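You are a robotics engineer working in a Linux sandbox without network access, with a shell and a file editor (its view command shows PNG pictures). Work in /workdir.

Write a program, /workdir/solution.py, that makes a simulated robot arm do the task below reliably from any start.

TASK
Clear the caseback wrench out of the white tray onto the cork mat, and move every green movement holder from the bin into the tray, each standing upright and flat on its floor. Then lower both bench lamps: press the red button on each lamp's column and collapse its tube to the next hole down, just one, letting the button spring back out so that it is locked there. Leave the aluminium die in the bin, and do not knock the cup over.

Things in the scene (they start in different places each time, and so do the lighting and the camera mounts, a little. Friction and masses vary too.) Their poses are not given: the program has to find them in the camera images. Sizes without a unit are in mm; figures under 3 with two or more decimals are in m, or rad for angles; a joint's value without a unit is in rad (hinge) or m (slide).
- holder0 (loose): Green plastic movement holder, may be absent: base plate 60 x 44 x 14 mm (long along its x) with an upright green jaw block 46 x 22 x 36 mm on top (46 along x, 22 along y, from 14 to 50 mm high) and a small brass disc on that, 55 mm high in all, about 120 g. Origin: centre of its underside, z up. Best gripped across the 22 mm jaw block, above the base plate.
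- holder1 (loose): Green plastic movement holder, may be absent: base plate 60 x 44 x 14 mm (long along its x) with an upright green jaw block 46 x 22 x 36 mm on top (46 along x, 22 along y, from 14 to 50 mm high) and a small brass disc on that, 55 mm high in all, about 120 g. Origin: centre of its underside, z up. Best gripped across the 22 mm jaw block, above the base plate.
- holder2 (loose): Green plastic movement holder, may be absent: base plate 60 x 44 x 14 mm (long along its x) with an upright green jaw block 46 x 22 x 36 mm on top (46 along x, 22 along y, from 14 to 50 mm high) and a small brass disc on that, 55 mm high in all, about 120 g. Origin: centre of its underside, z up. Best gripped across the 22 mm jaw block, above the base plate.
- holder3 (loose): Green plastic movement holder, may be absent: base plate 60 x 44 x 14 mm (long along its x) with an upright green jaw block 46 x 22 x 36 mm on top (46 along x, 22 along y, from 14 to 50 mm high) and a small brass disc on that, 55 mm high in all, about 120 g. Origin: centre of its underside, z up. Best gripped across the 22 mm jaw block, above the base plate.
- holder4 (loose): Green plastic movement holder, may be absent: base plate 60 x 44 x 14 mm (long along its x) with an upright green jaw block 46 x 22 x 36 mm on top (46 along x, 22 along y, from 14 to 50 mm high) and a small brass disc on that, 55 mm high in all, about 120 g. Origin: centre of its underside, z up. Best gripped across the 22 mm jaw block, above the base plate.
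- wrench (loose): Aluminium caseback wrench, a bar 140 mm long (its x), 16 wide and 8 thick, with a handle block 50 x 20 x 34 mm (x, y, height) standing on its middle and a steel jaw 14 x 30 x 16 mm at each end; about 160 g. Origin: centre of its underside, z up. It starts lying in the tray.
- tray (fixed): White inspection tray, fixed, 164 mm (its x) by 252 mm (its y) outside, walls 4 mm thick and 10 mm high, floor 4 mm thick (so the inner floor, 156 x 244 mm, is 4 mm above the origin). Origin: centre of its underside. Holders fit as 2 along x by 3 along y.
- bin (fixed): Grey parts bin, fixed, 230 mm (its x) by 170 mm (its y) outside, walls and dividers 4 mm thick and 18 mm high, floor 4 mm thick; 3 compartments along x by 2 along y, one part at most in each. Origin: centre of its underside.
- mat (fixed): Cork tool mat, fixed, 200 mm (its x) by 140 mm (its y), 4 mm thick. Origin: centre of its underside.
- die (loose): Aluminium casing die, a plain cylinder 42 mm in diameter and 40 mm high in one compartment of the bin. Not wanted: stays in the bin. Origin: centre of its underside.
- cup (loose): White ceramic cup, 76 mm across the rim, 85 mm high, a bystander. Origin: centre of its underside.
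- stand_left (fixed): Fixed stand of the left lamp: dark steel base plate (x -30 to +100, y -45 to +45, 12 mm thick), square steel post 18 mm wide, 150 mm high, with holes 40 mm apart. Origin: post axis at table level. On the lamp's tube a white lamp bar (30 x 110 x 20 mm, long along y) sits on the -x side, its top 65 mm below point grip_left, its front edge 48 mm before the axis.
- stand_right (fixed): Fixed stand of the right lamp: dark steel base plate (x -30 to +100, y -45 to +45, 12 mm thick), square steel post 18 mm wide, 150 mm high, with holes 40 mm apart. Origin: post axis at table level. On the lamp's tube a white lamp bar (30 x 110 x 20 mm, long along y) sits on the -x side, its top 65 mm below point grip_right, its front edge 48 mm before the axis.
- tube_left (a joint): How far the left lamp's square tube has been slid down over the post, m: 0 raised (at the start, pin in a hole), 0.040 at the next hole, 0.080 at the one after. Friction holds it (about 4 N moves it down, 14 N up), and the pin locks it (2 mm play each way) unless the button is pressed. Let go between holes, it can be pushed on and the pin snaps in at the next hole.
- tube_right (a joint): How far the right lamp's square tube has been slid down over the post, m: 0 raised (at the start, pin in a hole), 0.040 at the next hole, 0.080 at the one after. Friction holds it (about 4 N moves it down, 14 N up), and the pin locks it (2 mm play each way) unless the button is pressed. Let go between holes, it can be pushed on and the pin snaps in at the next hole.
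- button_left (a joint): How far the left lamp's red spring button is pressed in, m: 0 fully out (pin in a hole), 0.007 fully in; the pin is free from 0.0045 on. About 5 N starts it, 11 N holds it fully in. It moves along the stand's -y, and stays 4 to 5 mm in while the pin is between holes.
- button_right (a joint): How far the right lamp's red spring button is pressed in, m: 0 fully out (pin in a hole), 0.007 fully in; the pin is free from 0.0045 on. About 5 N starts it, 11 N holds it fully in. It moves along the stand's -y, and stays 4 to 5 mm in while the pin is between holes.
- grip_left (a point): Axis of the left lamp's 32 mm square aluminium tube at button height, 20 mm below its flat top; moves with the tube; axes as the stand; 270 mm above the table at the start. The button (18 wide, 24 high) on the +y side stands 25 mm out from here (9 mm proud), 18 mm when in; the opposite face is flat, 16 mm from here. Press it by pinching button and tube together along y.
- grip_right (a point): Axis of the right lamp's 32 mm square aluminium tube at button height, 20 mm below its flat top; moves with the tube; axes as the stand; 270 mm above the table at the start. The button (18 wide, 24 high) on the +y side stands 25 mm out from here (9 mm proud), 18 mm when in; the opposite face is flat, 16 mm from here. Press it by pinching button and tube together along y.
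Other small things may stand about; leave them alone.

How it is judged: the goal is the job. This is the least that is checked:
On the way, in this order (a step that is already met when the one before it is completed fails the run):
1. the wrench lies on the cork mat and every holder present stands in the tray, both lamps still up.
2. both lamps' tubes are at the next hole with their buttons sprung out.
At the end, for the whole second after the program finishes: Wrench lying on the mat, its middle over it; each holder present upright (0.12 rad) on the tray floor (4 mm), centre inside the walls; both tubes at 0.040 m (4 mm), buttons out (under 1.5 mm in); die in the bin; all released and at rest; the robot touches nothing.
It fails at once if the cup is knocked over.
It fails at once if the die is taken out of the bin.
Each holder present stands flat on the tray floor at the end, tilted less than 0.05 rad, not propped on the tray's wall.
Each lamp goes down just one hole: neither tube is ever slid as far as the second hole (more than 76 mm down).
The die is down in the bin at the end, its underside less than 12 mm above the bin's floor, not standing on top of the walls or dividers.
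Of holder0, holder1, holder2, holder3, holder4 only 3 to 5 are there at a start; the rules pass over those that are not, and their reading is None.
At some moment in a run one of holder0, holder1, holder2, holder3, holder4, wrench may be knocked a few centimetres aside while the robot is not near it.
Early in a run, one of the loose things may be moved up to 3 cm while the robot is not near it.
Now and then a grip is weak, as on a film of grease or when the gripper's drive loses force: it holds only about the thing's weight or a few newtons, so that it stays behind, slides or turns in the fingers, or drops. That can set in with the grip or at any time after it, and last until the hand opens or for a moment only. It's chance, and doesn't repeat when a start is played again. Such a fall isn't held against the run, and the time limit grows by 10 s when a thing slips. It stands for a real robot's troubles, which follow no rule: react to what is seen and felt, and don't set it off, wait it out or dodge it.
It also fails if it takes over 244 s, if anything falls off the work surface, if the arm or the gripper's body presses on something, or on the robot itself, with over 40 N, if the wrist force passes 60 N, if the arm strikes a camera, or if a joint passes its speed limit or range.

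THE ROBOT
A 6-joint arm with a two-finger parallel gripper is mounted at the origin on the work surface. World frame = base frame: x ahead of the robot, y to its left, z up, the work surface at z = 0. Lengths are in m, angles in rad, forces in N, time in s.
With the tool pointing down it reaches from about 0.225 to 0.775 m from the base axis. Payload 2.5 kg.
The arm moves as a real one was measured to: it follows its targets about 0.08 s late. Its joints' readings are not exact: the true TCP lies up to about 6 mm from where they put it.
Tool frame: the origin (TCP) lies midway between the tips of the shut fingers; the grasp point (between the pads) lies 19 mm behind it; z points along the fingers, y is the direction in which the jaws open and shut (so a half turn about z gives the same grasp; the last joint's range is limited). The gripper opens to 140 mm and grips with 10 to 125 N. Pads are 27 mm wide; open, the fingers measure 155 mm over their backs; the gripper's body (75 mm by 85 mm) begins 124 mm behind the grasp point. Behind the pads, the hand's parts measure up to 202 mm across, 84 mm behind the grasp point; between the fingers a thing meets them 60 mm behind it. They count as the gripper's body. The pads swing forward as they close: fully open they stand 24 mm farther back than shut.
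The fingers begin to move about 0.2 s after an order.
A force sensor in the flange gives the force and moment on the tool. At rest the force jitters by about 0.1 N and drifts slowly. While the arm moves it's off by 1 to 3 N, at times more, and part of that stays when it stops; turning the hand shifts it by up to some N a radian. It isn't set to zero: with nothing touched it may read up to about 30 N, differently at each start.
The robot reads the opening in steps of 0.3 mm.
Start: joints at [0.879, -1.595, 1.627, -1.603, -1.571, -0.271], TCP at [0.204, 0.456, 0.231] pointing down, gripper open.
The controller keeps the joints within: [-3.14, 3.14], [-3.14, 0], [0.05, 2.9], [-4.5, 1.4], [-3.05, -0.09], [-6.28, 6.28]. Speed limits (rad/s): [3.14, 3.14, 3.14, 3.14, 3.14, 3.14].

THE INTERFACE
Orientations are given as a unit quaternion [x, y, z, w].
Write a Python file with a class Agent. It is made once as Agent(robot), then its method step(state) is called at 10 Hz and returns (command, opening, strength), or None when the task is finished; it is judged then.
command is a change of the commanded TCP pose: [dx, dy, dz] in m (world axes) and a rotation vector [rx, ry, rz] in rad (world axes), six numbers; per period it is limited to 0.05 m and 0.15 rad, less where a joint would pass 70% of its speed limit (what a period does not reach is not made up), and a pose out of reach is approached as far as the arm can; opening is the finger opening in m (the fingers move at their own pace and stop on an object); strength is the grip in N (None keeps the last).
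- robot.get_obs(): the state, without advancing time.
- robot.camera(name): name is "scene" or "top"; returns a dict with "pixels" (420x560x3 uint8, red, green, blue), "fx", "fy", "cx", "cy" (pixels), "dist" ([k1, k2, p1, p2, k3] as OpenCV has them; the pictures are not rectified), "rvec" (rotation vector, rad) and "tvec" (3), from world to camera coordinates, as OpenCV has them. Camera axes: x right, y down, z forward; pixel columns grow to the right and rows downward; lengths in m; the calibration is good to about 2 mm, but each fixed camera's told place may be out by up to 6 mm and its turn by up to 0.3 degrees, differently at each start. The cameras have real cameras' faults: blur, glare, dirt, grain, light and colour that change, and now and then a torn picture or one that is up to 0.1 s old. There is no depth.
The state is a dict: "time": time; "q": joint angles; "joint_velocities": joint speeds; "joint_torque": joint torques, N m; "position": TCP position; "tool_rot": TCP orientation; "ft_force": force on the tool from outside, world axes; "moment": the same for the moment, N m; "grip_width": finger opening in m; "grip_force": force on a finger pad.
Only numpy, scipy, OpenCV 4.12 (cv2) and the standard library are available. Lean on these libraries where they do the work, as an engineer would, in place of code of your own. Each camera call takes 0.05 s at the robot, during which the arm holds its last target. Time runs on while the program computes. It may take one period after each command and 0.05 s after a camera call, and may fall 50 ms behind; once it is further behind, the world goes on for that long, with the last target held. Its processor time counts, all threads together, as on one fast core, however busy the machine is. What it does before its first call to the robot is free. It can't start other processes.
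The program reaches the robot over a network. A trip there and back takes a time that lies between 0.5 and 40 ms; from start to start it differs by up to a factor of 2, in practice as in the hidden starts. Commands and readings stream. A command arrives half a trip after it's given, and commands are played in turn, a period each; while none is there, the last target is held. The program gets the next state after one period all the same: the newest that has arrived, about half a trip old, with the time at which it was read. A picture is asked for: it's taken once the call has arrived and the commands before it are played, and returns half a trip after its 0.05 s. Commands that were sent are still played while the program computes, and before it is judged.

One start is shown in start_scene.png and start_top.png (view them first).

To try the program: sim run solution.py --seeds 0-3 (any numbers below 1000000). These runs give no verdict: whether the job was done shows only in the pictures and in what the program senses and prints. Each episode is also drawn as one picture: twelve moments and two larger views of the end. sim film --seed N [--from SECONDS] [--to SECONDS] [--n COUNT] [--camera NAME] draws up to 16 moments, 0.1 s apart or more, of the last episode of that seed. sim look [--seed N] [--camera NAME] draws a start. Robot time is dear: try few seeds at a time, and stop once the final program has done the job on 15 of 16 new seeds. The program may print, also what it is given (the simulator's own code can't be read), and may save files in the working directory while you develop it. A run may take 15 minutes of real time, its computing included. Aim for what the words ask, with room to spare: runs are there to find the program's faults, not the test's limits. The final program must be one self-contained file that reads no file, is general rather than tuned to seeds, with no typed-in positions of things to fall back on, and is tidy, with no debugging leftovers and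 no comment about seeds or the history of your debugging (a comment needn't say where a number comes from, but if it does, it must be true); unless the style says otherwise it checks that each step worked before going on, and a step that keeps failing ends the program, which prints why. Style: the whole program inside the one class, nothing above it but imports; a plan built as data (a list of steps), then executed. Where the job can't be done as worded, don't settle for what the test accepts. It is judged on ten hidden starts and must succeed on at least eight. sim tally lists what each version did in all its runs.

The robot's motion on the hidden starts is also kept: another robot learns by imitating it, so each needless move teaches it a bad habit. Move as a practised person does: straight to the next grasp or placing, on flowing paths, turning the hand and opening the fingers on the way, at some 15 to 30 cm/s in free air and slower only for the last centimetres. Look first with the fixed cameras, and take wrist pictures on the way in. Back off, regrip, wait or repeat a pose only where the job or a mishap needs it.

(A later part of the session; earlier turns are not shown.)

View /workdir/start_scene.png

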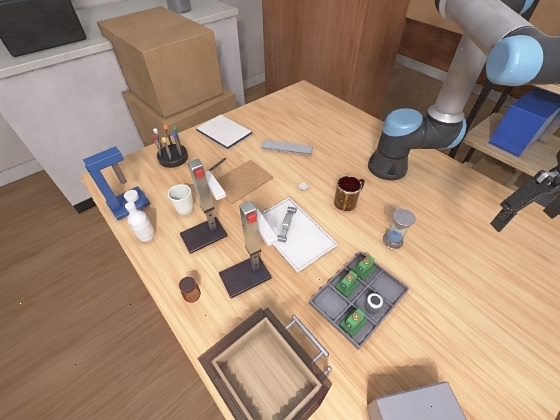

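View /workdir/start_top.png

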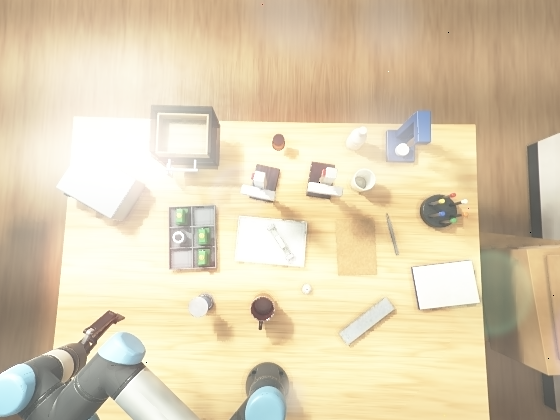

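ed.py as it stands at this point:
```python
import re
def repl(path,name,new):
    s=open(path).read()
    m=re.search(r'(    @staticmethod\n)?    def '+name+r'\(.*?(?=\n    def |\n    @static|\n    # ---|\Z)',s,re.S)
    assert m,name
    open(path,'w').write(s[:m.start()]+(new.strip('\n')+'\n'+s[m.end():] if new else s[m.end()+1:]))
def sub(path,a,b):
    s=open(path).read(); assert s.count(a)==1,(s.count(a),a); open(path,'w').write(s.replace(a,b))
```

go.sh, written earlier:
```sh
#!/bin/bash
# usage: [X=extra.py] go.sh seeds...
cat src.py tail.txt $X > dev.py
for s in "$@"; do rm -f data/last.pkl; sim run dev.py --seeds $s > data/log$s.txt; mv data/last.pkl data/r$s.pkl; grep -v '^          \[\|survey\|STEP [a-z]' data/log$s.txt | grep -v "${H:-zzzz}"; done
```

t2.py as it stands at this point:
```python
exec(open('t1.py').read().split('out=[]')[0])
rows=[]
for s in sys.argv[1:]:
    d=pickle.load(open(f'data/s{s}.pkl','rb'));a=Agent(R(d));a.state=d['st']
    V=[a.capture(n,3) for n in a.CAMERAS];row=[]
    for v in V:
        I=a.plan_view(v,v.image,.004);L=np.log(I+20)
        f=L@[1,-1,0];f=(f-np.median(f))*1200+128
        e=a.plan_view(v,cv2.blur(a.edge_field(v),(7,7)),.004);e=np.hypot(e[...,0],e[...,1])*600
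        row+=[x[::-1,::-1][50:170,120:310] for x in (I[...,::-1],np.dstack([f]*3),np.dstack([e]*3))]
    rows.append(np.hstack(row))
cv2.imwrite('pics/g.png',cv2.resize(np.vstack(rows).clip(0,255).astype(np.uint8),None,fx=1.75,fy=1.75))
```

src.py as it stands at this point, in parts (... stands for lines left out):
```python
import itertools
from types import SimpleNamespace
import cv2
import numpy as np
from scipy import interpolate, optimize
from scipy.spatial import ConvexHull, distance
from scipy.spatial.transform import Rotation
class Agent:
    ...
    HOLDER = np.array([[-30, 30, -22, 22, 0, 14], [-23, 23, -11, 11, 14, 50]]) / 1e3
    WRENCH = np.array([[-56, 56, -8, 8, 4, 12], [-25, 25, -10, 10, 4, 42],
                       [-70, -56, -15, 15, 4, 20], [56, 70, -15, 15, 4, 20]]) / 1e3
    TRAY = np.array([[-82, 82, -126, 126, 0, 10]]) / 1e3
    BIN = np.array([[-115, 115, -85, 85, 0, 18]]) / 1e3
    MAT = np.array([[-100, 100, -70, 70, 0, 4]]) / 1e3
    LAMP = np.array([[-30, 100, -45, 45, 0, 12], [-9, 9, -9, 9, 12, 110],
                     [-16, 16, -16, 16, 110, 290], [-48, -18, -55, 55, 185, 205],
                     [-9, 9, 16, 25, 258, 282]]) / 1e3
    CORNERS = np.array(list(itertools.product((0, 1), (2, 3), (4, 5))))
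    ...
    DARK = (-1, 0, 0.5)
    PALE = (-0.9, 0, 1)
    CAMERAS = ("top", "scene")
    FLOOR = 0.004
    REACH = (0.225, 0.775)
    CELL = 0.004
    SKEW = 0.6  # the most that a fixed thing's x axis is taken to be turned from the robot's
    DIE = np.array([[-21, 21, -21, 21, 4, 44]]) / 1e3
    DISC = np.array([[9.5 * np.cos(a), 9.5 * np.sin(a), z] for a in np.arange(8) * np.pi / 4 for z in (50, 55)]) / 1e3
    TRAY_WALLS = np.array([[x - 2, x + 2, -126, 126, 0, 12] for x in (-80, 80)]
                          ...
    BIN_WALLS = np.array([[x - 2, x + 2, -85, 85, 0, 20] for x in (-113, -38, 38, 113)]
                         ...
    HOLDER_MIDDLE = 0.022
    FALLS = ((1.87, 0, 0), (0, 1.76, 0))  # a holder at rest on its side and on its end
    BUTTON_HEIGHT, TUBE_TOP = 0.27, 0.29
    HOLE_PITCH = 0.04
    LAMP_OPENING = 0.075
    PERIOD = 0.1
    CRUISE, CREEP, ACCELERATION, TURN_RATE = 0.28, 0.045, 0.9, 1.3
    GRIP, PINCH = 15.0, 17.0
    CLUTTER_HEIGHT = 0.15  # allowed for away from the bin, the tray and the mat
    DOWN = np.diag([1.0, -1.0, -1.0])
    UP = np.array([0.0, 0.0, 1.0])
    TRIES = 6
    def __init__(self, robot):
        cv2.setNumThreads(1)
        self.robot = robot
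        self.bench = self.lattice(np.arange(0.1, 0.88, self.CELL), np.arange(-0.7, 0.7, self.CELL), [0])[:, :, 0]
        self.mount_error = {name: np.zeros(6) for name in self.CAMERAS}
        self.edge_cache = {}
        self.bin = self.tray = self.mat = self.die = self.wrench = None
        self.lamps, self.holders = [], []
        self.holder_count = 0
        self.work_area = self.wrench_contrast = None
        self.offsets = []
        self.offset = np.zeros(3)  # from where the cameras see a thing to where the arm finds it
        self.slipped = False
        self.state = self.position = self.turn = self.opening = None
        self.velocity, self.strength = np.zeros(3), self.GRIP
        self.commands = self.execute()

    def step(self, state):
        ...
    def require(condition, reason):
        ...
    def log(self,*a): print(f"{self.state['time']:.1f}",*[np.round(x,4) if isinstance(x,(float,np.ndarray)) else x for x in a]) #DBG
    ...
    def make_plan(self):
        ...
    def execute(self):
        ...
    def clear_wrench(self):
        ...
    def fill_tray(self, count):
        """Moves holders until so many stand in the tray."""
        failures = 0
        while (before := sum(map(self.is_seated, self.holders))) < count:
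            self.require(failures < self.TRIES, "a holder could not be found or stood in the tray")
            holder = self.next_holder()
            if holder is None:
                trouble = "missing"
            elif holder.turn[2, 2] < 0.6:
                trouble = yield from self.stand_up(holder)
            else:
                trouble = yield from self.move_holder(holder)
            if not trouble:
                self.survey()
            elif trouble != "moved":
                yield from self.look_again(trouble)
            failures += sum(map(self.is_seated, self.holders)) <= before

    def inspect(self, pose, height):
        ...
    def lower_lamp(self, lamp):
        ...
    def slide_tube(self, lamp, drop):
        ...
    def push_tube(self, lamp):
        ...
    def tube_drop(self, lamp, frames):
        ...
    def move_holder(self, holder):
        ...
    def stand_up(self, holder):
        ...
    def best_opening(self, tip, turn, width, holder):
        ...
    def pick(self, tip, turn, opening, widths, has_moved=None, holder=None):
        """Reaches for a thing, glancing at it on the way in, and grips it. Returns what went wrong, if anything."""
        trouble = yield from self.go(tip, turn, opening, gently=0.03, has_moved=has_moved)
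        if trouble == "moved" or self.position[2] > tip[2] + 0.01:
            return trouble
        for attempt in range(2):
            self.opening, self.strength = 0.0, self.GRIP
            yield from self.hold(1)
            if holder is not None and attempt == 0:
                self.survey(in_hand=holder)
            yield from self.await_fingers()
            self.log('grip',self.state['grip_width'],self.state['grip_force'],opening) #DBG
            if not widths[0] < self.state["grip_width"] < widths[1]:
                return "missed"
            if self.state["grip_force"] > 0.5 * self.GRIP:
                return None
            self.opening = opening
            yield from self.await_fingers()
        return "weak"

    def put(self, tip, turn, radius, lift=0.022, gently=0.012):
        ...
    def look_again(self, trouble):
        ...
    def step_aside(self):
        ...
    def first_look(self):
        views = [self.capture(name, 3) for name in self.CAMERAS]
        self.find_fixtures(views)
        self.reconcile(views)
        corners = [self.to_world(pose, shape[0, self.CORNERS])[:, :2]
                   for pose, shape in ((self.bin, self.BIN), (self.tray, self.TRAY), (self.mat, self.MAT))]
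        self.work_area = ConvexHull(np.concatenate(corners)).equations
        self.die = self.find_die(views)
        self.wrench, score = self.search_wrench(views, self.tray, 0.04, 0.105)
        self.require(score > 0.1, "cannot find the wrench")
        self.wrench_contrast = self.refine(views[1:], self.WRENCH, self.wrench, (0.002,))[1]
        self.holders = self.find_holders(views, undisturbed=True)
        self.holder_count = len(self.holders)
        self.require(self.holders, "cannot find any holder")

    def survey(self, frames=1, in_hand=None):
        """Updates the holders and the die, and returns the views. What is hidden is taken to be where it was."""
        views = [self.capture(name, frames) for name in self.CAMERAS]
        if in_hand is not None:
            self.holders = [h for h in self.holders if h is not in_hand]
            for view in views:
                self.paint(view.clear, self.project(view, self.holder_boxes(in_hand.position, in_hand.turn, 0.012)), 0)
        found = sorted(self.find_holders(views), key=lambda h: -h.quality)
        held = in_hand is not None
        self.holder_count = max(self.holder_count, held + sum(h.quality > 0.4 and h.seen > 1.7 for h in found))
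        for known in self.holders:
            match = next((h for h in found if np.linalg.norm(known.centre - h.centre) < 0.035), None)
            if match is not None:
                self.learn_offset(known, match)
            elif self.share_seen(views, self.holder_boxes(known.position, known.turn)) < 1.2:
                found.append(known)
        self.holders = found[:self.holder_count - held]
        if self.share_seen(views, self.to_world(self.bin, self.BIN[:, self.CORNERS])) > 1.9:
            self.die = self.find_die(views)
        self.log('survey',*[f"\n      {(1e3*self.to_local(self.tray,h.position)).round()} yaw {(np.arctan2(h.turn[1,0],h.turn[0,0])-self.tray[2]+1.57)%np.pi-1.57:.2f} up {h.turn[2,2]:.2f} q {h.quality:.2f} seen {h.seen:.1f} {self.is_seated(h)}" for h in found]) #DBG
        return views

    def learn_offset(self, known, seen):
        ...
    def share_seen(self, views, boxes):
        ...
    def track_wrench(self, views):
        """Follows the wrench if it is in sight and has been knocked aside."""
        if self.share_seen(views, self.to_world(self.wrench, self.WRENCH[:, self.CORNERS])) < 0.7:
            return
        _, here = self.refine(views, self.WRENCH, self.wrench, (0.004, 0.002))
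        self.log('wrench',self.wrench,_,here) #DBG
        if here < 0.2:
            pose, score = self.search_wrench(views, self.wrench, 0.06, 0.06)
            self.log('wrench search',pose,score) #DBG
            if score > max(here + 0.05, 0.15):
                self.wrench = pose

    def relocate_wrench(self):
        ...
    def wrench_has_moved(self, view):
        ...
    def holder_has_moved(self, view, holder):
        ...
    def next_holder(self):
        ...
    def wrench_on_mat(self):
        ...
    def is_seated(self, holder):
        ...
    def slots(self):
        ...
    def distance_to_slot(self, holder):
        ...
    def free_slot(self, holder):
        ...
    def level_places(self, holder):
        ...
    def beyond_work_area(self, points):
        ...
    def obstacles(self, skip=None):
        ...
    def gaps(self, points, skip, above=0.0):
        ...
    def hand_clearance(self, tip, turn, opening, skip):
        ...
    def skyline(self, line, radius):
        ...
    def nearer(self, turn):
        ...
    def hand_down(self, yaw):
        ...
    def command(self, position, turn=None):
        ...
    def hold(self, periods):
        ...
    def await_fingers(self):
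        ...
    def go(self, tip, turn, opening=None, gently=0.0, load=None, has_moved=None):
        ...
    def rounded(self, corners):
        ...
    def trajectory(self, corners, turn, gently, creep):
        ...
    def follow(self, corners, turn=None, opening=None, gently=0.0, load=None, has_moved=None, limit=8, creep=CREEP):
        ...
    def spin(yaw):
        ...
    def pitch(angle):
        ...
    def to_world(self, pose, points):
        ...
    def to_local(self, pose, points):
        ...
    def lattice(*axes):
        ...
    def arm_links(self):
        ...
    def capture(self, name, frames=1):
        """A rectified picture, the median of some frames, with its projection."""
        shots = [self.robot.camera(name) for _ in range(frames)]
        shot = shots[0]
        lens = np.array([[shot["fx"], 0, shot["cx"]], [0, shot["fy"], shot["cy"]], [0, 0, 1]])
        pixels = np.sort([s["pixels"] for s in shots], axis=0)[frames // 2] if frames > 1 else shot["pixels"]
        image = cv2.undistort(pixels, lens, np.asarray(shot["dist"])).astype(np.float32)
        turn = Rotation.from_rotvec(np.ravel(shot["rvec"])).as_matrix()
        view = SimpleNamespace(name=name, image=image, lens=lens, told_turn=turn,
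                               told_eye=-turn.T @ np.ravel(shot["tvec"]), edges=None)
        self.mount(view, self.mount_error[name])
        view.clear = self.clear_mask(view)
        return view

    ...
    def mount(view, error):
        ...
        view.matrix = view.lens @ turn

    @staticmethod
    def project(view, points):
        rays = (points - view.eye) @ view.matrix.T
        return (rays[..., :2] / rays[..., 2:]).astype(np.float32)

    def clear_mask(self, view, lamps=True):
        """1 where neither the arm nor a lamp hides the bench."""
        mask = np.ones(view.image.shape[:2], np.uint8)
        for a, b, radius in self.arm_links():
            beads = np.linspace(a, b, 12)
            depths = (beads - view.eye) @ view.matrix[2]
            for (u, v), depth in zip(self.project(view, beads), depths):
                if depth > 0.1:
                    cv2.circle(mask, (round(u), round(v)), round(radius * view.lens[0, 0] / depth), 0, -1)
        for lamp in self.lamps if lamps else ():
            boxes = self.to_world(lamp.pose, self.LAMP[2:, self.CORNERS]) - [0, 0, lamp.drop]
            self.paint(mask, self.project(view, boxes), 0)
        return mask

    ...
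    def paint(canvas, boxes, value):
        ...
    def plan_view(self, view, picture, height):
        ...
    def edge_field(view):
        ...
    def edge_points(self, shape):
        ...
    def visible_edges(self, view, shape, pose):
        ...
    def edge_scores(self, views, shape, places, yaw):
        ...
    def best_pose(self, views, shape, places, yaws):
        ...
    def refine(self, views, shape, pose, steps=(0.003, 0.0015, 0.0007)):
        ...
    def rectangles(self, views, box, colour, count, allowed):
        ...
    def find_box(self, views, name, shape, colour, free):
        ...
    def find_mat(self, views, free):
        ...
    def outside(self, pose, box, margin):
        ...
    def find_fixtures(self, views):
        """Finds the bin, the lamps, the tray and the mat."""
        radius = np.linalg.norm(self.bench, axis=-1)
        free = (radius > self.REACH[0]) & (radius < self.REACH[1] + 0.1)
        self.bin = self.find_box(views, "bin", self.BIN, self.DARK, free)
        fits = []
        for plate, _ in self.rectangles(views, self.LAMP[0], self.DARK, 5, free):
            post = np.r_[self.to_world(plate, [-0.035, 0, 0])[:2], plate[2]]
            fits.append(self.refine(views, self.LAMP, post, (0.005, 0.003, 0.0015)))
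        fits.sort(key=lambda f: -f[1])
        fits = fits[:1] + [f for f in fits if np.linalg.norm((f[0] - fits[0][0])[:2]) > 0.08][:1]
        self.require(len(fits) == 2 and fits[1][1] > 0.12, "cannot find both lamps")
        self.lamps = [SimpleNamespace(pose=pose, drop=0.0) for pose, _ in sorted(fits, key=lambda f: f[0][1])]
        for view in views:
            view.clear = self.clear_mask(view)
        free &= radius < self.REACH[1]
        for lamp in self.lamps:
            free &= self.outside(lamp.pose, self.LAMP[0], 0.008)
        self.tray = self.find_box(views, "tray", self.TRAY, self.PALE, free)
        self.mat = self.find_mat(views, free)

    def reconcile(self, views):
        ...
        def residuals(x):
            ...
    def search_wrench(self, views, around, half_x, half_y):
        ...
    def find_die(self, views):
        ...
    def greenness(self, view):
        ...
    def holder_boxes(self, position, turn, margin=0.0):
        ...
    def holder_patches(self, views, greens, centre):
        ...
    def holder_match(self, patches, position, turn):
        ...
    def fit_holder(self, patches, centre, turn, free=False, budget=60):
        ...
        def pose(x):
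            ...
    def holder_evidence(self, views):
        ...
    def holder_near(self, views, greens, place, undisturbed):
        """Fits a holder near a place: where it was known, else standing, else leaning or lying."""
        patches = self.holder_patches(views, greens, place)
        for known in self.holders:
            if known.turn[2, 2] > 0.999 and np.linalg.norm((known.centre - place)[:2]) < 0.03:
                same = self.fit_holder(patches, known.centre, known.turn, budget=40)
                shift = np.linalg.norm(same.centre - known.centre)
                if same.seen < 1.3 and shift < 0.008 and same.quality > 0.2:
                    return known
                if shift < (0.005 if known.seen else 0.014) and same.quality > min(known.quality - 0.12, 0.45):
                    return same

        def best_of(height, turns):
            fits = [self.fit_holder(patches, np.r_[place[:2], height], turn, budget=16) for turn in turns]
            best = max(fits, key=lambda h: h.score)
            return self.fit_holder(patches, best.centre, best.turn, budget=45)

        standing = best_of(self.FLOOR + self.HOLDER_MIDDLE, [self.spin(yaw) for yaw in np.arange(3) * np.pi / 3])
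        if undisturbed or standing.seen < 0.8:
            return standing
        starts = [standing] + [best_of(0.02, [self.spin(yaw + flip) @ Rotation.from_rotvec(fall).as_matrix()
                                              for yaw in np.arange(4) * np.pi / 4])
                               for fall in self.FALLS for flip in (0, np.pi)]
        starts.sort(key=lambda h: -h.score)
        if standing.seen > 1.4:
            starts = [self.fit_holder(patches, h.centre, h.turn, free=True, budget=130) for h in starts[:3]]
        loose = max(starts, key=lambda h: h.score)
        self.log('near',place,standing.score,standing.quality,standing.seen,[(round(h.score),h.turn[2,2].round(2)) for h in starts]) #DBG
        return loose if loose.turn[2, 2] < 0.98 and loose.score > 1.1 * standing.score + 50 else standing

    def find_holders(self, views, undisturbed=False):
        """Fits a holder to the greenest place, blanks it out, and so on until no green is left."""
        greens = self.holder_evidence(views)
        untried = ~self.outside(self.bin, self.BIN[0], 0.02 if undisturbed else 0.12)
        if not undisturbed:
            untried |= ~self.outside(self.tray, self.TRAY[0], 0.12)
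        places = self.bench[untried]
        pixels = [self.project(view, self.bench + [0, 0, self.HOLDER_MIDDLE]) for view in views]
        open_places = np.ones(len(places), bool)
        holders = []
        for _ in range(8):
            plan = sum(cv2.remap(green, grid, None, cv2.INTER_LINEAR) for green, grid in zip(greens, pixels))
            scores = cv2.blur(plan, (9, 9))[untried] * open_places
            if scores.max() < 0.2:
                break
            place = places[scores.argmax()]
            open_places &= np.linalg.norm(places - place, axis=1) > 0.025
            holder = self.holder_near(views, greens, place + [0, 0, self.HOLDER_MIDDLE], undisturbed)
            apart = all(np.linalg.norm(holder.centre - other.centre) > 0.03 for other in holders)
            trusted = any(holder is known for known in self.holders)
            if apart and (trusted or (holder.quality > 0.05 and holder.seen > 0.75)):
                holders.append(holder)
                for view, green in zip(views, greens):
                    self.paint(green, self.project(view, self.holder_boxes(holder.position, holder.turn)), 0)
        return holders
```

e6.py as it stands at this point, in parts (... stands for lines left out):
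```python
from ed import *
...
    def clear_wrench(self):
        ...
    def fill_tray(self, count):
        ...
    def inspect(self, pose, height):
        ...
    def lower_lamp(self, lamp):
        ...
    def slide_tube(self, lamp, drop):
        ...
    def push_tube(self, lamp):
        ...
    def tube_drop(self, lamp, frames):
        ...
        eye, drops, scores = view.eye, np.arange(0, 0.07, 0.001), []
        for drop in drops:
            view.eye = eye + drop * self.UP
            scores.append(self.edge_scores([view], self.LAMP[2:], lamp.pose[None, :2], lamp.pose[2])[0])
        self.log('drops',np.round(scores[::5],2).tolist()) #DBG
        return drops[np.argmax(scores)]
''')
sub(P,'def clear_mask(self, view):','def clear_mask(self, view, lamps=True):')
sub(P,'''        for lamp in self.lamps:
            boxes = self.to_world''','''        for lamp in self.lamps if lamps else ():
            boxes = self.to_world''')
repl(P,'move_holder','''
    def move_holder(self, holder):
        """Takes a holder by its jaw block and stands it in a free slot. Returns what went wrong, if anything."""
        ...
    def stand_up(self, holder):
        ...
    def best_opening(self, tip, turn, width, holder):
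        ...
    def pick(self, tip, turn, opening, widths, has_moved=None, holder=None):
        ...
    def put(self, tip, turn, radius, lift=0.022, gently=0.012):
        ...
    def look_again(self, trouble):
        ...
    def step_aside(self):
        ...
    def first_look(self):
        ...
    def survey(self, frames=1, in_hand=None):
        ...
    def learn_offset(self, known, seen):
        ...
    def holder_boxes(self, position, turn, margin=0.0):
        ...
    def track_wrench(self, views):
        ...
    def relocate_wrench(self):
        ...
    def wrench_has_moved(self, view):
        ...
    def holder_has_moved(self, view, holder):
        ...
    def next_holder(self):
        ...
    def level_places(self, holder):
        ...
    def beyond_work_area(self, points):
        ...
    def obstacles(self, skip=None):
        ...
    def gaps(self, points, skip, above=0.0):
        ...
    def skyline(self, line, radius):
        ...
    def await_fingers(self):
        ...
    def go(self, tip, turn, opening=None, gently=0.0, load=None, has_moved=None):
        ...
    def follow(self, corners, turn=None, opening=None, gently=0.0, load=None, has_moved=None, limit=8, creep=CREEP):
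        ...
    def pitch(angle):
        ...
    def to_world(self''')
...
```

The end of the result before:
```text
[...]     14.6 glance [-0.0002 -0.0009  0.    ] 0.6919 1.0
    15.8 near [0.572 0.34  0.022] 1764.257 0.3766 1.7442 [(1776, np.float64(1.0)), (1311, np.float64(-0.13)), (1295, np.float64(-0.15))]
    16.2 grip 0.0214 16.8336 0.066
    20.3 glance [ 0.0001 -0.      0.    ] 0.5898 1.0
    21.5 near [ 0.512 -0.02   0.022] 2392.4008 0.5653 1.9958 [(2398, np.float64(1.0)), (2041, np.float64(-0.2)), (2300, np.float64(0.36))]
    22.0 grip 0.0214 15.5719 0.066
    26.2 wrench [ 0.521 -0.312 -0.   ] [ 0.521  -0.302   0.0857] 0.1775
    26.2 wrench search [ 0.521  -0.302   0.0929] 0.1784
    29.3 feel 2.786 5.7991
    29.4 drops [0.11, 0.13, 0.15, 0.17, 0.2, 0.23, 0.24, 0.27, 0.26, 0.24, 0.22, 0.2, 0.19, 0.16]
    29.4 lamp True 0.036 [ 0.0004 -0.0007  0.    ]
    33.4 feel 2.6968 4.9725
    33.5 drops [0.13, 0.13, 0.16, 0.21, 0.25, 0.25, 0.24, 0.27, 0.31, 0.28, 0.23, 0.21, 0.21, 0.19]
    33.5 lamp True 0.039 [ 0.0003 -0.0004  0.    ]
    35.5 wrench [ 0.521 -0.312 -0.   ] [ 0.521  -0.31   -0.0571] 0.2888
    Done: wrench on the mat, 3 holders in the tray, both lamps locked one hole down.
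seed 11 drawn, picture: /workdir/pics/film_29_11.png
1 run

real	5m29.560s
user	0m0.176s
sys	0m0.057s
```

```bash
cd /workdir; cat > rp.py <<'E'
import pickle,sys,time,cv2,numpy as np
from src import Agent
np.set_printoptions(precision=3,suppress=True,linewidth=200)
class Rb:
    def camera(s,n): return s.f
def load(s):
    d=pickle.load(open(f'data/r{s}.pkl','rb'));a=Agent(Rb());vars(a).update(d['vars']);return a,d
def view(a,d,n,t):
    _,f,st=min((p for p in d['pics'] if p[0]==n),key=lambda p:abs(p[2]['time']-t));a.state=st;a.robot.f=f
    return a.capture(n)
def crop(a,v,c,r=50,k=4):
    u=a.project(v,np.array(c)).astype(int);sl=np.s_[u[1]-r:u[1]+r,u[0]-r:u[0]+r]
    im=cv2.resize(v.image[sl][...,::-1].astype(np.uint8),None,fx=k,fy=k,interpolation=cv2.INTER_CUBIC)
    m=cv2.resize(v.clear[sl],None,fx=k,fy=k);cv2.drawContours(im,cv2.findContours(m,cv2.RETR_LIST,1)[0],-1,(255,0,0),1)
    g=cv2.cvtColor(cv2.resize((a.greenness(v)[sl]*255).astype(np.uint8),None,fx=k,fy=k),cv2.COLOR_GRAY2BGR)
    return im,g
E
cat > t3.py <<'E'
from rp import *
r=[]
for s,t in((0,36.2),(0,40.2),(2,29.3),(2,33.4),(11,33.5)):
    a,d=load(s);l=a.lamps[int(t in(40.2,33.4,33.5))];r.append(crop(a,view(a,d,'scene',t),[*l.pose[:2],.18])[0])
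a,d=load(0)
c=[crop(a,view(a,d,n,t),[.5,y,.02]) for n,t,y in(('top',49,-.04),('scene',49,-.04),('top',22.1,-.04),('scene',22.1,-.04),('scene',24.6,.3))]
cv2.imwrite('pics/g.png',np.vstack([np.hstack(r),np.hstack([x[0] for x in c]),np.hstack([x[1] for x in c])]))
E
python3 t3.py; sed -n '/32.6 survey/,$p' data/log0.txt | grep -v 'near\|wrench'
```

View /workdir/pics/g.png

```text
    32.6 survey 
          [ -7. -72.   4.] yaw -0.03 up 1.00 q 0.45 seen 2.0 True 
          [34. 71.  4.] yaw -0.03 up 1.00 q 0.41 seen 2.0 True 
          [-37.  71.   4.] yaw -0.03 up 1.00 q 0.37 seen 2.0 True 
          [-2.  0.  4.] yaw -0.01 up 1.00 q 0.36 seen 2.0 True
    32.6 STEP lower_lamp
    36.1 feel 2.6964 4.8403
    36.2 drops [0.19, 0.2, 0.22, 0.21, 0.23, 0.21, 0.24, 0.26, 0.25, 0.22, 0.2, 0.2, 0.18, 0.17]
    36.2 lamp True 0.037 [ 0.     -0.0012  0.    ]
    36.2 STEP lower_lamp
    40.1 feel 2.8267 6.7665
    40.2 drops [0.11, 0.16, 0.21, 0.25, 0.27, 0.23, 0.22, 0.24, 0.23, 0.18, 0.17, 0.15, 0.14, 0.14]
    40.2 drops [0.15, 0.19, 0.21, 0.27, 0.3, 0.26, 0.24, 0.26, 0.25, 0.21, 0.18, 0.17, 0.16, 0.15]
    40.2 lamp True 0.018 [0.0003 0.0004 0.    ]
    44.0 drops [0.2, 0.23, 0.26, 0.3, 0.32, 0.29, 0.29, 0.34, 0.31, 0.25, 0.2, 0.17, 0.15, 0.13]
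    44.0 lamp True 0.035 [0.0003 0.0004 0.    ]
    44.0 STEP inspect
    46.0 survey 
          [-51.  75.   4.] yaw 0.07 up 1.00 q 0.45 seen 2.0 False 
          [34. 71.  4.] yaw -0.04 up 1.00 q 0.42 seen 2.0 True 
          [ -7. -72.   4.] yaw -0.03 up 1.00 q 0.36 seen 2.0 True 
          [-2.  0.  4.] yaw -0.01 up 1.00 q 0.33 seen 2.0 True
    46.0 survey 
          [-51.  75.   4.] yaw 0.07 up 1.00 q 0.47 seen 2.0 False 
          [34. 71.  4.] yaw -0.04 up 1.00 q 0.42 seen 2.0 True 
          [-2.  0.  4.] yaw -0.01 up 1.00 q 0.41 seen 2.0 True 
          [ -7. -72.   4.] yaw -0.03 up 1.00 q 0.36 seen 2.0 True
    47.8 glance [-0.0039 -0.0038  0.    ] 0.5329 0.981
    49.0 survey 
          [33. 72.  4.] yaw -0.10 up 1.00 q 0.46 seen 1.8 True 
          [-7. -2.  8.] yaw 0.06 up 0.98 q 0.36 seen 1.7 False 
          [-29. -61.  39.] yaw 1.11 up -0.02 q 0.31 seen 2.0 False
    49.7 grip 0.0214 16.9512 0.066
    50.7 survey 
          [33. 71.  4.] yaw 0.02 up 1.00 q 0.61 seen 1.5 True 
          [-2. -0.  4.] yaw 0.04 up 1.00 q 0.36 seen 1.7 True 
          [ -6. -73.   4.] yaw -0.04 up 1.00 q 0.24 seen 2.0 True 
          [-36.  72.   4.] yaw 0.00 up 1.00 q 0.50 seen 0.0 True
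    53.0 survey 
          [ -5. -72.   4.] yaw -0.06 up 1.00 q 0.48 seen 2.0 True 
          [-2. -1.  4.] yaw -0.05 up 1.00 q 0.46 seen 2.0 True 
          [-36.  71.   4.] yaw 0.02 up 1.00 q 0.46 seen 2.0 True 
          [33. 71.  4.] yaw 0.01 up 1.00 q 0.44 seen 2.0 True
seed 0 drawn, picture: /workdir/pics/film_26_0.png
1 run
```

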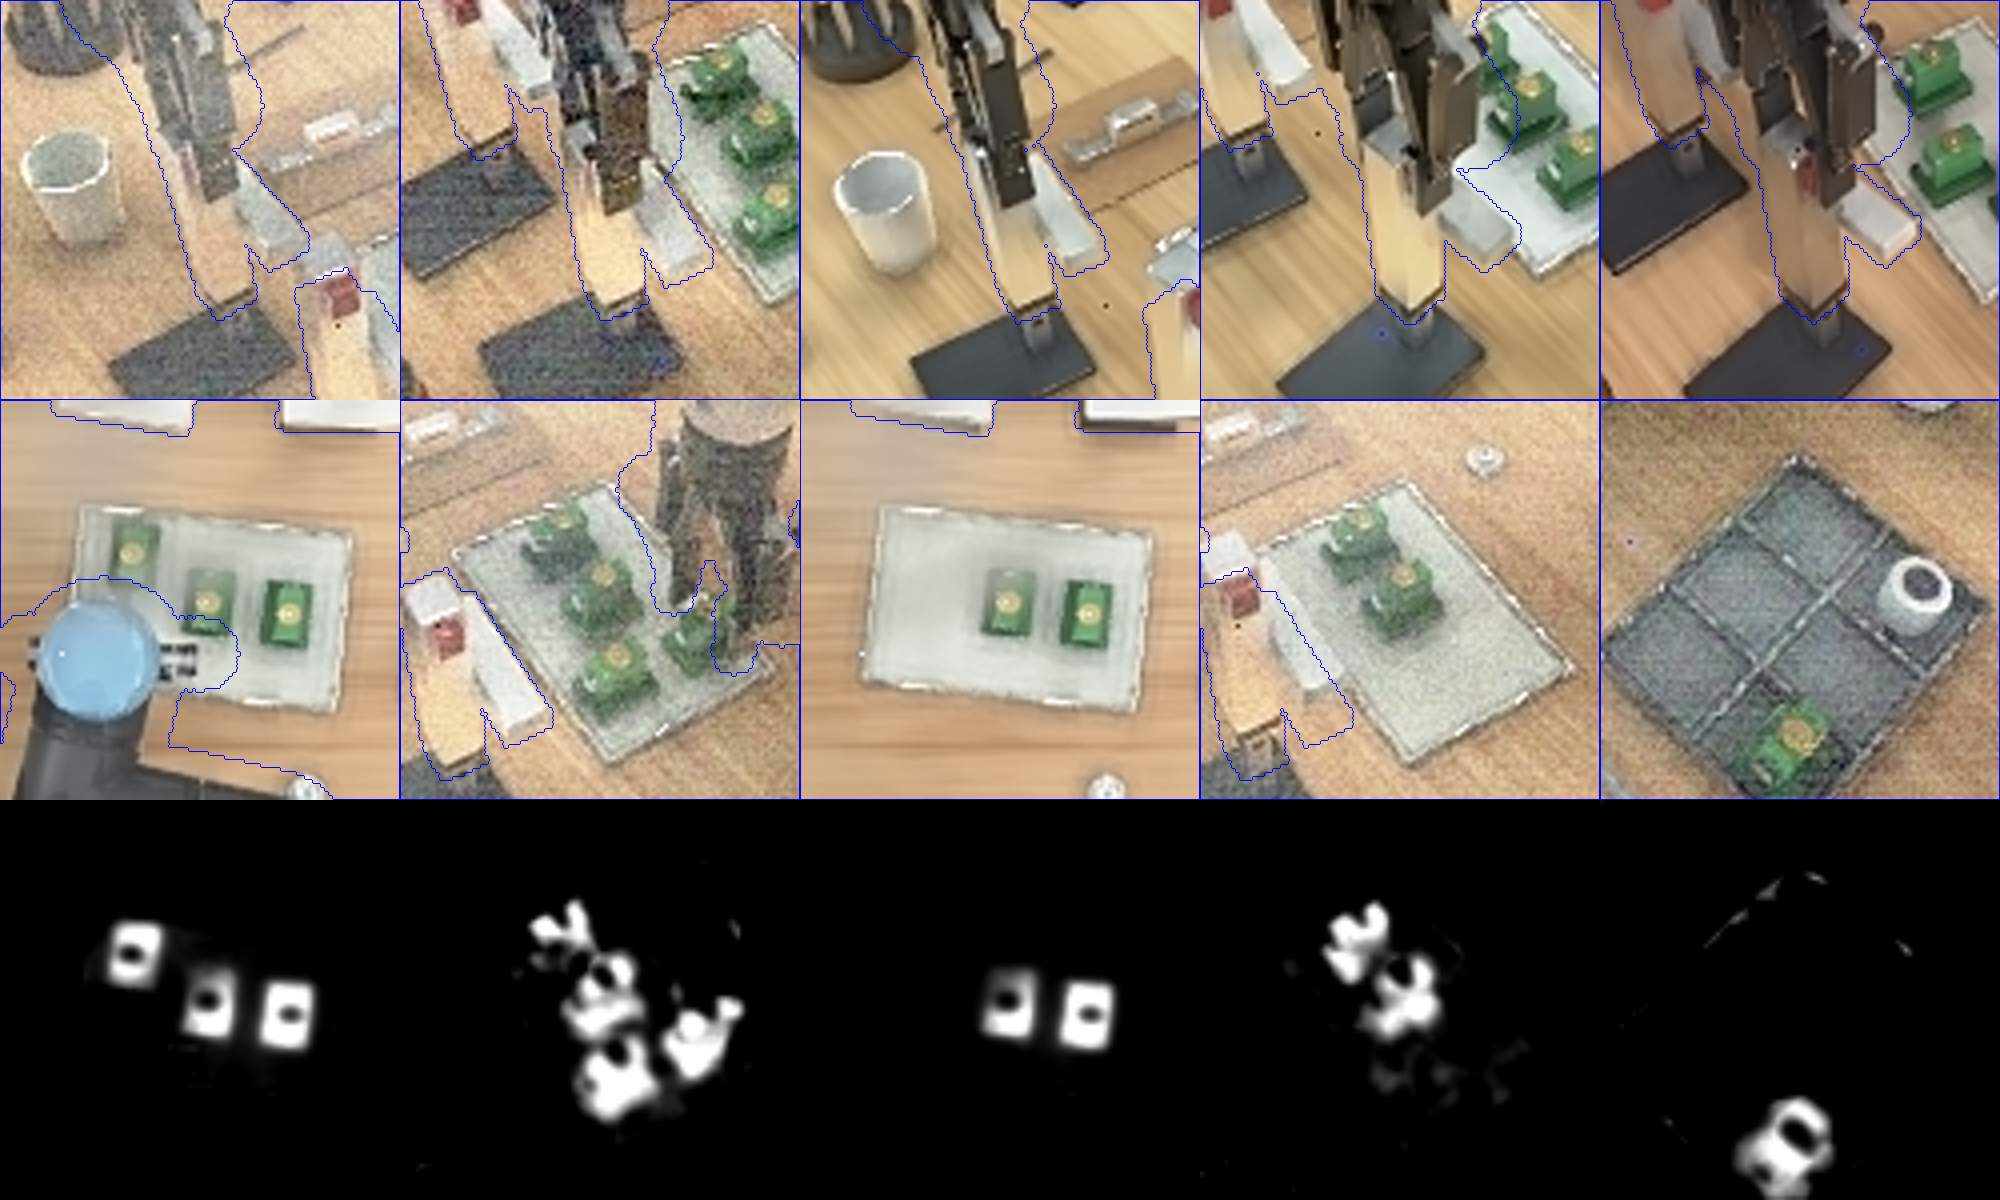

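```bash
cd /workdir; cat > e7.py <<'E'
from ed import *
P='src.py'
repl(P,'tube_drop','''
    def tube_pattern(self, view, lamp, drop):
        """The vertical changes of brightness over a tube's dark collar and its lamp bar's end, at some drop."""
        span, collar = np.linspace(-0.014, 0.014, 10), np.arange(0.102, 0.135, 0.003)
        faces = (self.lattice(span, [0.017], collar), self.lattice([0.017], span, collar),
                 self.lattice(span - 0.033, [0.055], np.arange(0.172, 0.22, 0.003)))
        pattern = []
        for face in faces:
            pixels = self.project(view, self.to_world(lamp.pose, face.squeeze() - drop * self.UP))
            change = np.diff(cv2.remap(view.image, pixels, None, cv2.INTER_LINEAR).mean(0), axis=0).ravel()
            pattern.append(change / (np.linalg.norm(change) + 10))
        return np.concatenate(pattern)

    def tube_drop(self, lamp, frames):
        """How far a lamp's tube has moved down since the first look."""
        view = self.capture("scene", frames)
        drops = np.arange(0, 0.06, 0.001)
        scores = [self.tube_pattern(view, lamp, drop) @ lamp.pattern for drop in drops]
        self.log('drops',np.round(np.float64(scores[::5]),1).tolist()) #DBG
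        return drops[np.argmax(scores)]
''')
sub(P,'def clear_mask(self, view, lamps=True):','def clear_mask(self, view):')
sub(P,' if lamps else ():',':')
sub(P,'''        self.die = self.find_die(views)
        self.wrench, score''','''        for lamp in self.lamps:
            lamp.pattern = self.tube_pattern(views[1], lamp, 0)
        self.die = self.find_die(views)
        self.wrench, score''')
sub(P,'''        image = cv2.undistort(''','''        if frames > 1:
            self.grainy[name] = min(cv2.absdiff(a["pixels"], b["pixels"]).mean() for a, b in zip(shots, shots[1:])) > 7
        image = cv2.undistort(''')
sub(P,'''        self.edge_cache = {}
''','''        self.grainy, self.edge_cache = {}, {}
''')
sub(P,'''        views = [self.capture(name, frames) for name in self.CAMERAS]
        if in_hand''','''        views = [self.capture(name, 3 if self.grainy[name] else frames) for name in self.CAMERAS]
        if in_hand''')
sub(P,'''                if shift < (0.005 if known.seen else 0.014) and same.quality > min(known.quality - 0.12, 0.45):''',
'''                if shift < (0.005 if known.seen else 0.014) and same.quality > 0.35 * known.quality:''')
sub(P,'''            starts = [self.fit_holder(patches, h.centre, h.turn, free=True, budget=130) for h in starts[:3]]
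''','''            for start in starts[:3]:
                fit = self.fit_holder(patches, start.centre, start.turn, free=True, budget=130)
                if self.is_supported(fit):
                    starts.append(fit)
''')
sub(P,'''    def find_holders(''','''    def is_supported(self, holder):
        """Whether a fitted holder rests on the bench, or on walls, rather than floating or sunk."""
        at_bin = np.all(np.abs(self.to_local(self.bin, holder.centre)[:2]) < self.BIN[0, [1, 3]])
        return -0.004 < self.holder_boxes(holder.position, holder.turn)[..., 2].min() < (0.025 if at_bin else 0.011)

    def find_holders(''')
sub(P,'self.survey(in_hand=holder)','self.track_wrench(self.survey(in_hand=holder))')
sub(P,'if here < 0.2:','if here < 0.14:')
sub(P,'''                trouble = "missing"
''','''                trouble = "missing"
            elif holder.turn[2, 2] < 0.999 and holder.seen < 1.4 and trouble != "unclear":
                trouble = "unclear"
''')
sub(P,"        failures = 0\n","        failures, trouble = 0, None\n")
E
python3 e7.py; cat > t4.py <<'E'
from rp import *
for s,ts in((0,(36.2,40.2)),(2,(29.3,33.4)),(5,(43.4,47.4)),(11,(29.4,33.5))):
    a,d=load(s)
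    for l,t in zip(a.lamps,ts):
        l.pattern=a.tube_pattern(view(a,d,'scene',0),l,0)
        for tt in (t,ts[0]-3.3):
            view(a,d,'scene',tt);print(a.tube_drop(l,1))
E
python3 t4.py | paste - -; python3 -m cProfile -s tottime t1.py 1 2 3| grep -A14 tottime
cat > x1.py <<'E'

_B=Agent
class Agent(_B):
    n=0
    def put(s,tip,turn,radius,**k):
        s.n+=1
        if s.n in DROPS:
            y,z,rv=DROPS[s.n]
            p=s.to_world(s.tray,[y[0],y[1],z])
            yield from s.follow([s.position+[0,0,.07],np.r_[p[:2],.1],p],Rotation.from_rotvec(rv).as_matrix()@s.turn)
            s.opening=.08
            yield from s.hold(6)
            yield from s.follow([s.position+[0,0,.06]],s.hand_down(0))
            return "dropped"
        return (yield from _B.put(s,tip,turn,radius,**k))
E
(cat x1.py; echo "DROPS={2:((0,0),.06,(1.0,0,0)),5:((0,.165),.085,(-1.0,0,0))}") > xa.py;  X=xa.py ./go.sh 3
```

```text
36.2 drops [0.1, 0.0, -0.2, -0.2, 0.1, -0.3, -0.6, 0.5, 1.3, -0.1, -0.8, 0.0]	0.039
32.6 drops [2.0, 0.5, -1.3, -0.6, 0.5, 0.2, -0.6, -0.3, 0.1, 0.0, 0.3, 0.2]	0.0
40.2 drops [-0.0, -0.0, 0.2, 0.0, 0.0, -0.0, -0.2, 0.5, 1.6, 1.0, -0.6, -0.1]	0.041
32.6 drops [1.6, 0.6, -0.6, 0.4, 1.2, 0.3, -0.3, 0.0, 0.2, 0.3, 0.0, 0.2]	0.0
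29.3 drops [-0.0, -0.1, -0.4, -0.2, -0.1, -0.4, -0.6, 0.4, 1.7, 0.5, -0.7, -0.2]	0.04
26.1 drops [2.1, 0.6, -1.0, -0.7, 0.3, 0.3, -0.5, -0.5, 0.1, 0.2, -0.1, -0.1]	0.0
33.4 drops [0.2, 0.2, 0.2, 0.3, 0.2, -0.2, -0.4, 0.7, 1.9, 1.0, -0.5, -0.4]	0.04
26.1 drops [1.8, 0.6, -1.0, -0.2, 0.3, -0.2, 0.1, 0.4, 0.4, 0.4, 0.8, 1.0]	0.0
43.4 drops [-0.6, -0.3, -0.4, -0.3, -0.3, -0.1, -0.4, 0.3, 1.1, -0.2, -0.7, -0.3]	0.039
40.5 drops [2.1, 0.8, -0.2, -0.0, -0.0, -0.3, -1.0, -0.6, -0.1, -0.5, -0.4, -0.7]	0.0
47.4 drops [-0.1, 0.3, 0.3, 0.1, -0.5, -1.1, -0.6, 0.6, 1.3, 0.6, -0.1, -0.0]	0.04
40.5 drops [1.5, 0.8, -0.3, -0.5, -0.5, -0.2, 0.1, 0.0, -0.1, 0.2, 0.3, -0.3]	0.0
29.4 drops [-0.1, -0.1, -0.0, -0.3, -0.8, -0.7, -0.4, 0.4, 1.3, 0.3, -0.9, -0.3]	0.04
26.2 drops [2.3, 0.8, -0.6, -0.2, 0.0, -0.2, -0.7, -0.6, -0.9, -0.6, -0.1, -0.0]	0.0
33.5 drops [-0.2, -0.2, -0.2, -0.4, -0.5, -0.5, -0.5, 0.7, 1.9, 0.8, -0.5, -0.2]	0.04
26.2 drops [2.2, 1.0, -0.7, -0.6, -0.6, -0.8, -0.4, -0.1, -0.1, -0.1, 0.1, 0.3]	0.0
   ncalls  tottime  percall  cumtime  percall filename:lineno(function)
       36    0.850    0.024    0.850    0.024 {filter2D}
     4004    0.373    0.000    0.373    0.000 {remap}
    18753    0.351    0.000    0.351    0.000 {method 'reduce' of 'numpy.ufunc' objects}
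     1170    0.240    0.000    1.671    0.001 src.py:814(edge_scores)
     1992    0.217    0.000    0.645    0.000 src.py:802(visible_edges)
     1962    0.189    0.000    0.274    0.000 src.py:774(edge_field)
     6250    0.185    0.000    0.200    0.000 src.py:742(project)
      421    0.159    0.000    0.159    0.000 {blur}
        9    0.143    0.016    0.627    0.070 src.py:845(rectangles)
        2    0.116    0.058    0.116    0.058 {imwrite}
      952    0.112    0.000    0.239    0.000 src.py:1018(holder_match)
     7824    0.110    0.000    0.110    0.000 src.py:821(<genexpr>)
       36    0.089    0.002    0.089    0.002 {method 'sort' of 'numpy.ndarray' objects}
      398    0.088    0.000    0.088    0.000 {warpAffine}
seed 3: ran (40.27 s, 1.33 s of it while the program computed)
  peaks (forces smoothed over 0.04 s; joint_speed as a share of its limit): {'wrist_N': 11.8, 'joint_speed': 0.53}
  printed:
    3.0 glance 0.2862 0.2847
    4.7 grip 0.0192 16.6907 0.07
    9.3 glance [-0.0035  0.      0.    ] 0.5687 1.0
    10.6 wrench [ 0.515 -0.33   0.02 ] [ 0.519  -0.328  -0.0086] 0.2765
    11.0 grip 0.0214 15.6235 0.066
    14.6 LOOK AGAIN dropped
    14.6 near [ 0.48  -0.024  0.022] 1397.8094 0.5903 1.0 [(1398, np.float64(1.0)), (1184, np.float64(-0.19)), (1167, np.float64(-0.19)), (1162, np.float64(-0.29)), (1153, np.float64(-0.29))]
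    14.6 ASIDE
    17.9 glance [-0.0012 -0.0006  0.    ] 0.3427 1.0
    19.2 wrench [ 0.515 -0.33   0.02 ] [ 0.519  -0.328  -0.0086] 0.2782
    19.6 grip 0.0214 16.4455 0.066
    23.9 glance [-0.0011 -0.001   0.    ] 0.3789 1.0
    25.2 wrench [ 0.515 -0.33   0.02 ] [ 0.519  -0.328  -0.0086] 0.2758
    25.6 grip 0.0214 16.1724 0.066
    32.6 feel 2.7651 5.4141
    32.7 drops [-0.4, -0.5, -0.1, -0.0, -0.2, -0.7, -0.9, 0.5, 1.5, 0.0, -1.0, -0.2]
    32.7 lamp True 0.039 [-0.0003 -0.0004  0.    ]
    36.5 feel 2.6915 5.8519
    36.6 drops [0.0, 0.0, 0.1, 0.1, 0.0, -0.5, -0.6, 0.8, 1.9, 1.2, -0.0, -0.1]
    36.6 lamp True 0.04 [-0.0003 -0.0003  0.    ]
    38.6 wrench [ 0.515 -0.33   0.02 ] [ 0.523  -0.332   0.0771] 0.0414
    38.6 wrench search [ 0.5034 -0.2822  3.1386] 0.2612
    Done: wrench on the mat, 3 holders in the tray, both lamps locked one hole down.
seed 3 drawn, picture: /workdir/pics/film_30_3.png
1 run
```

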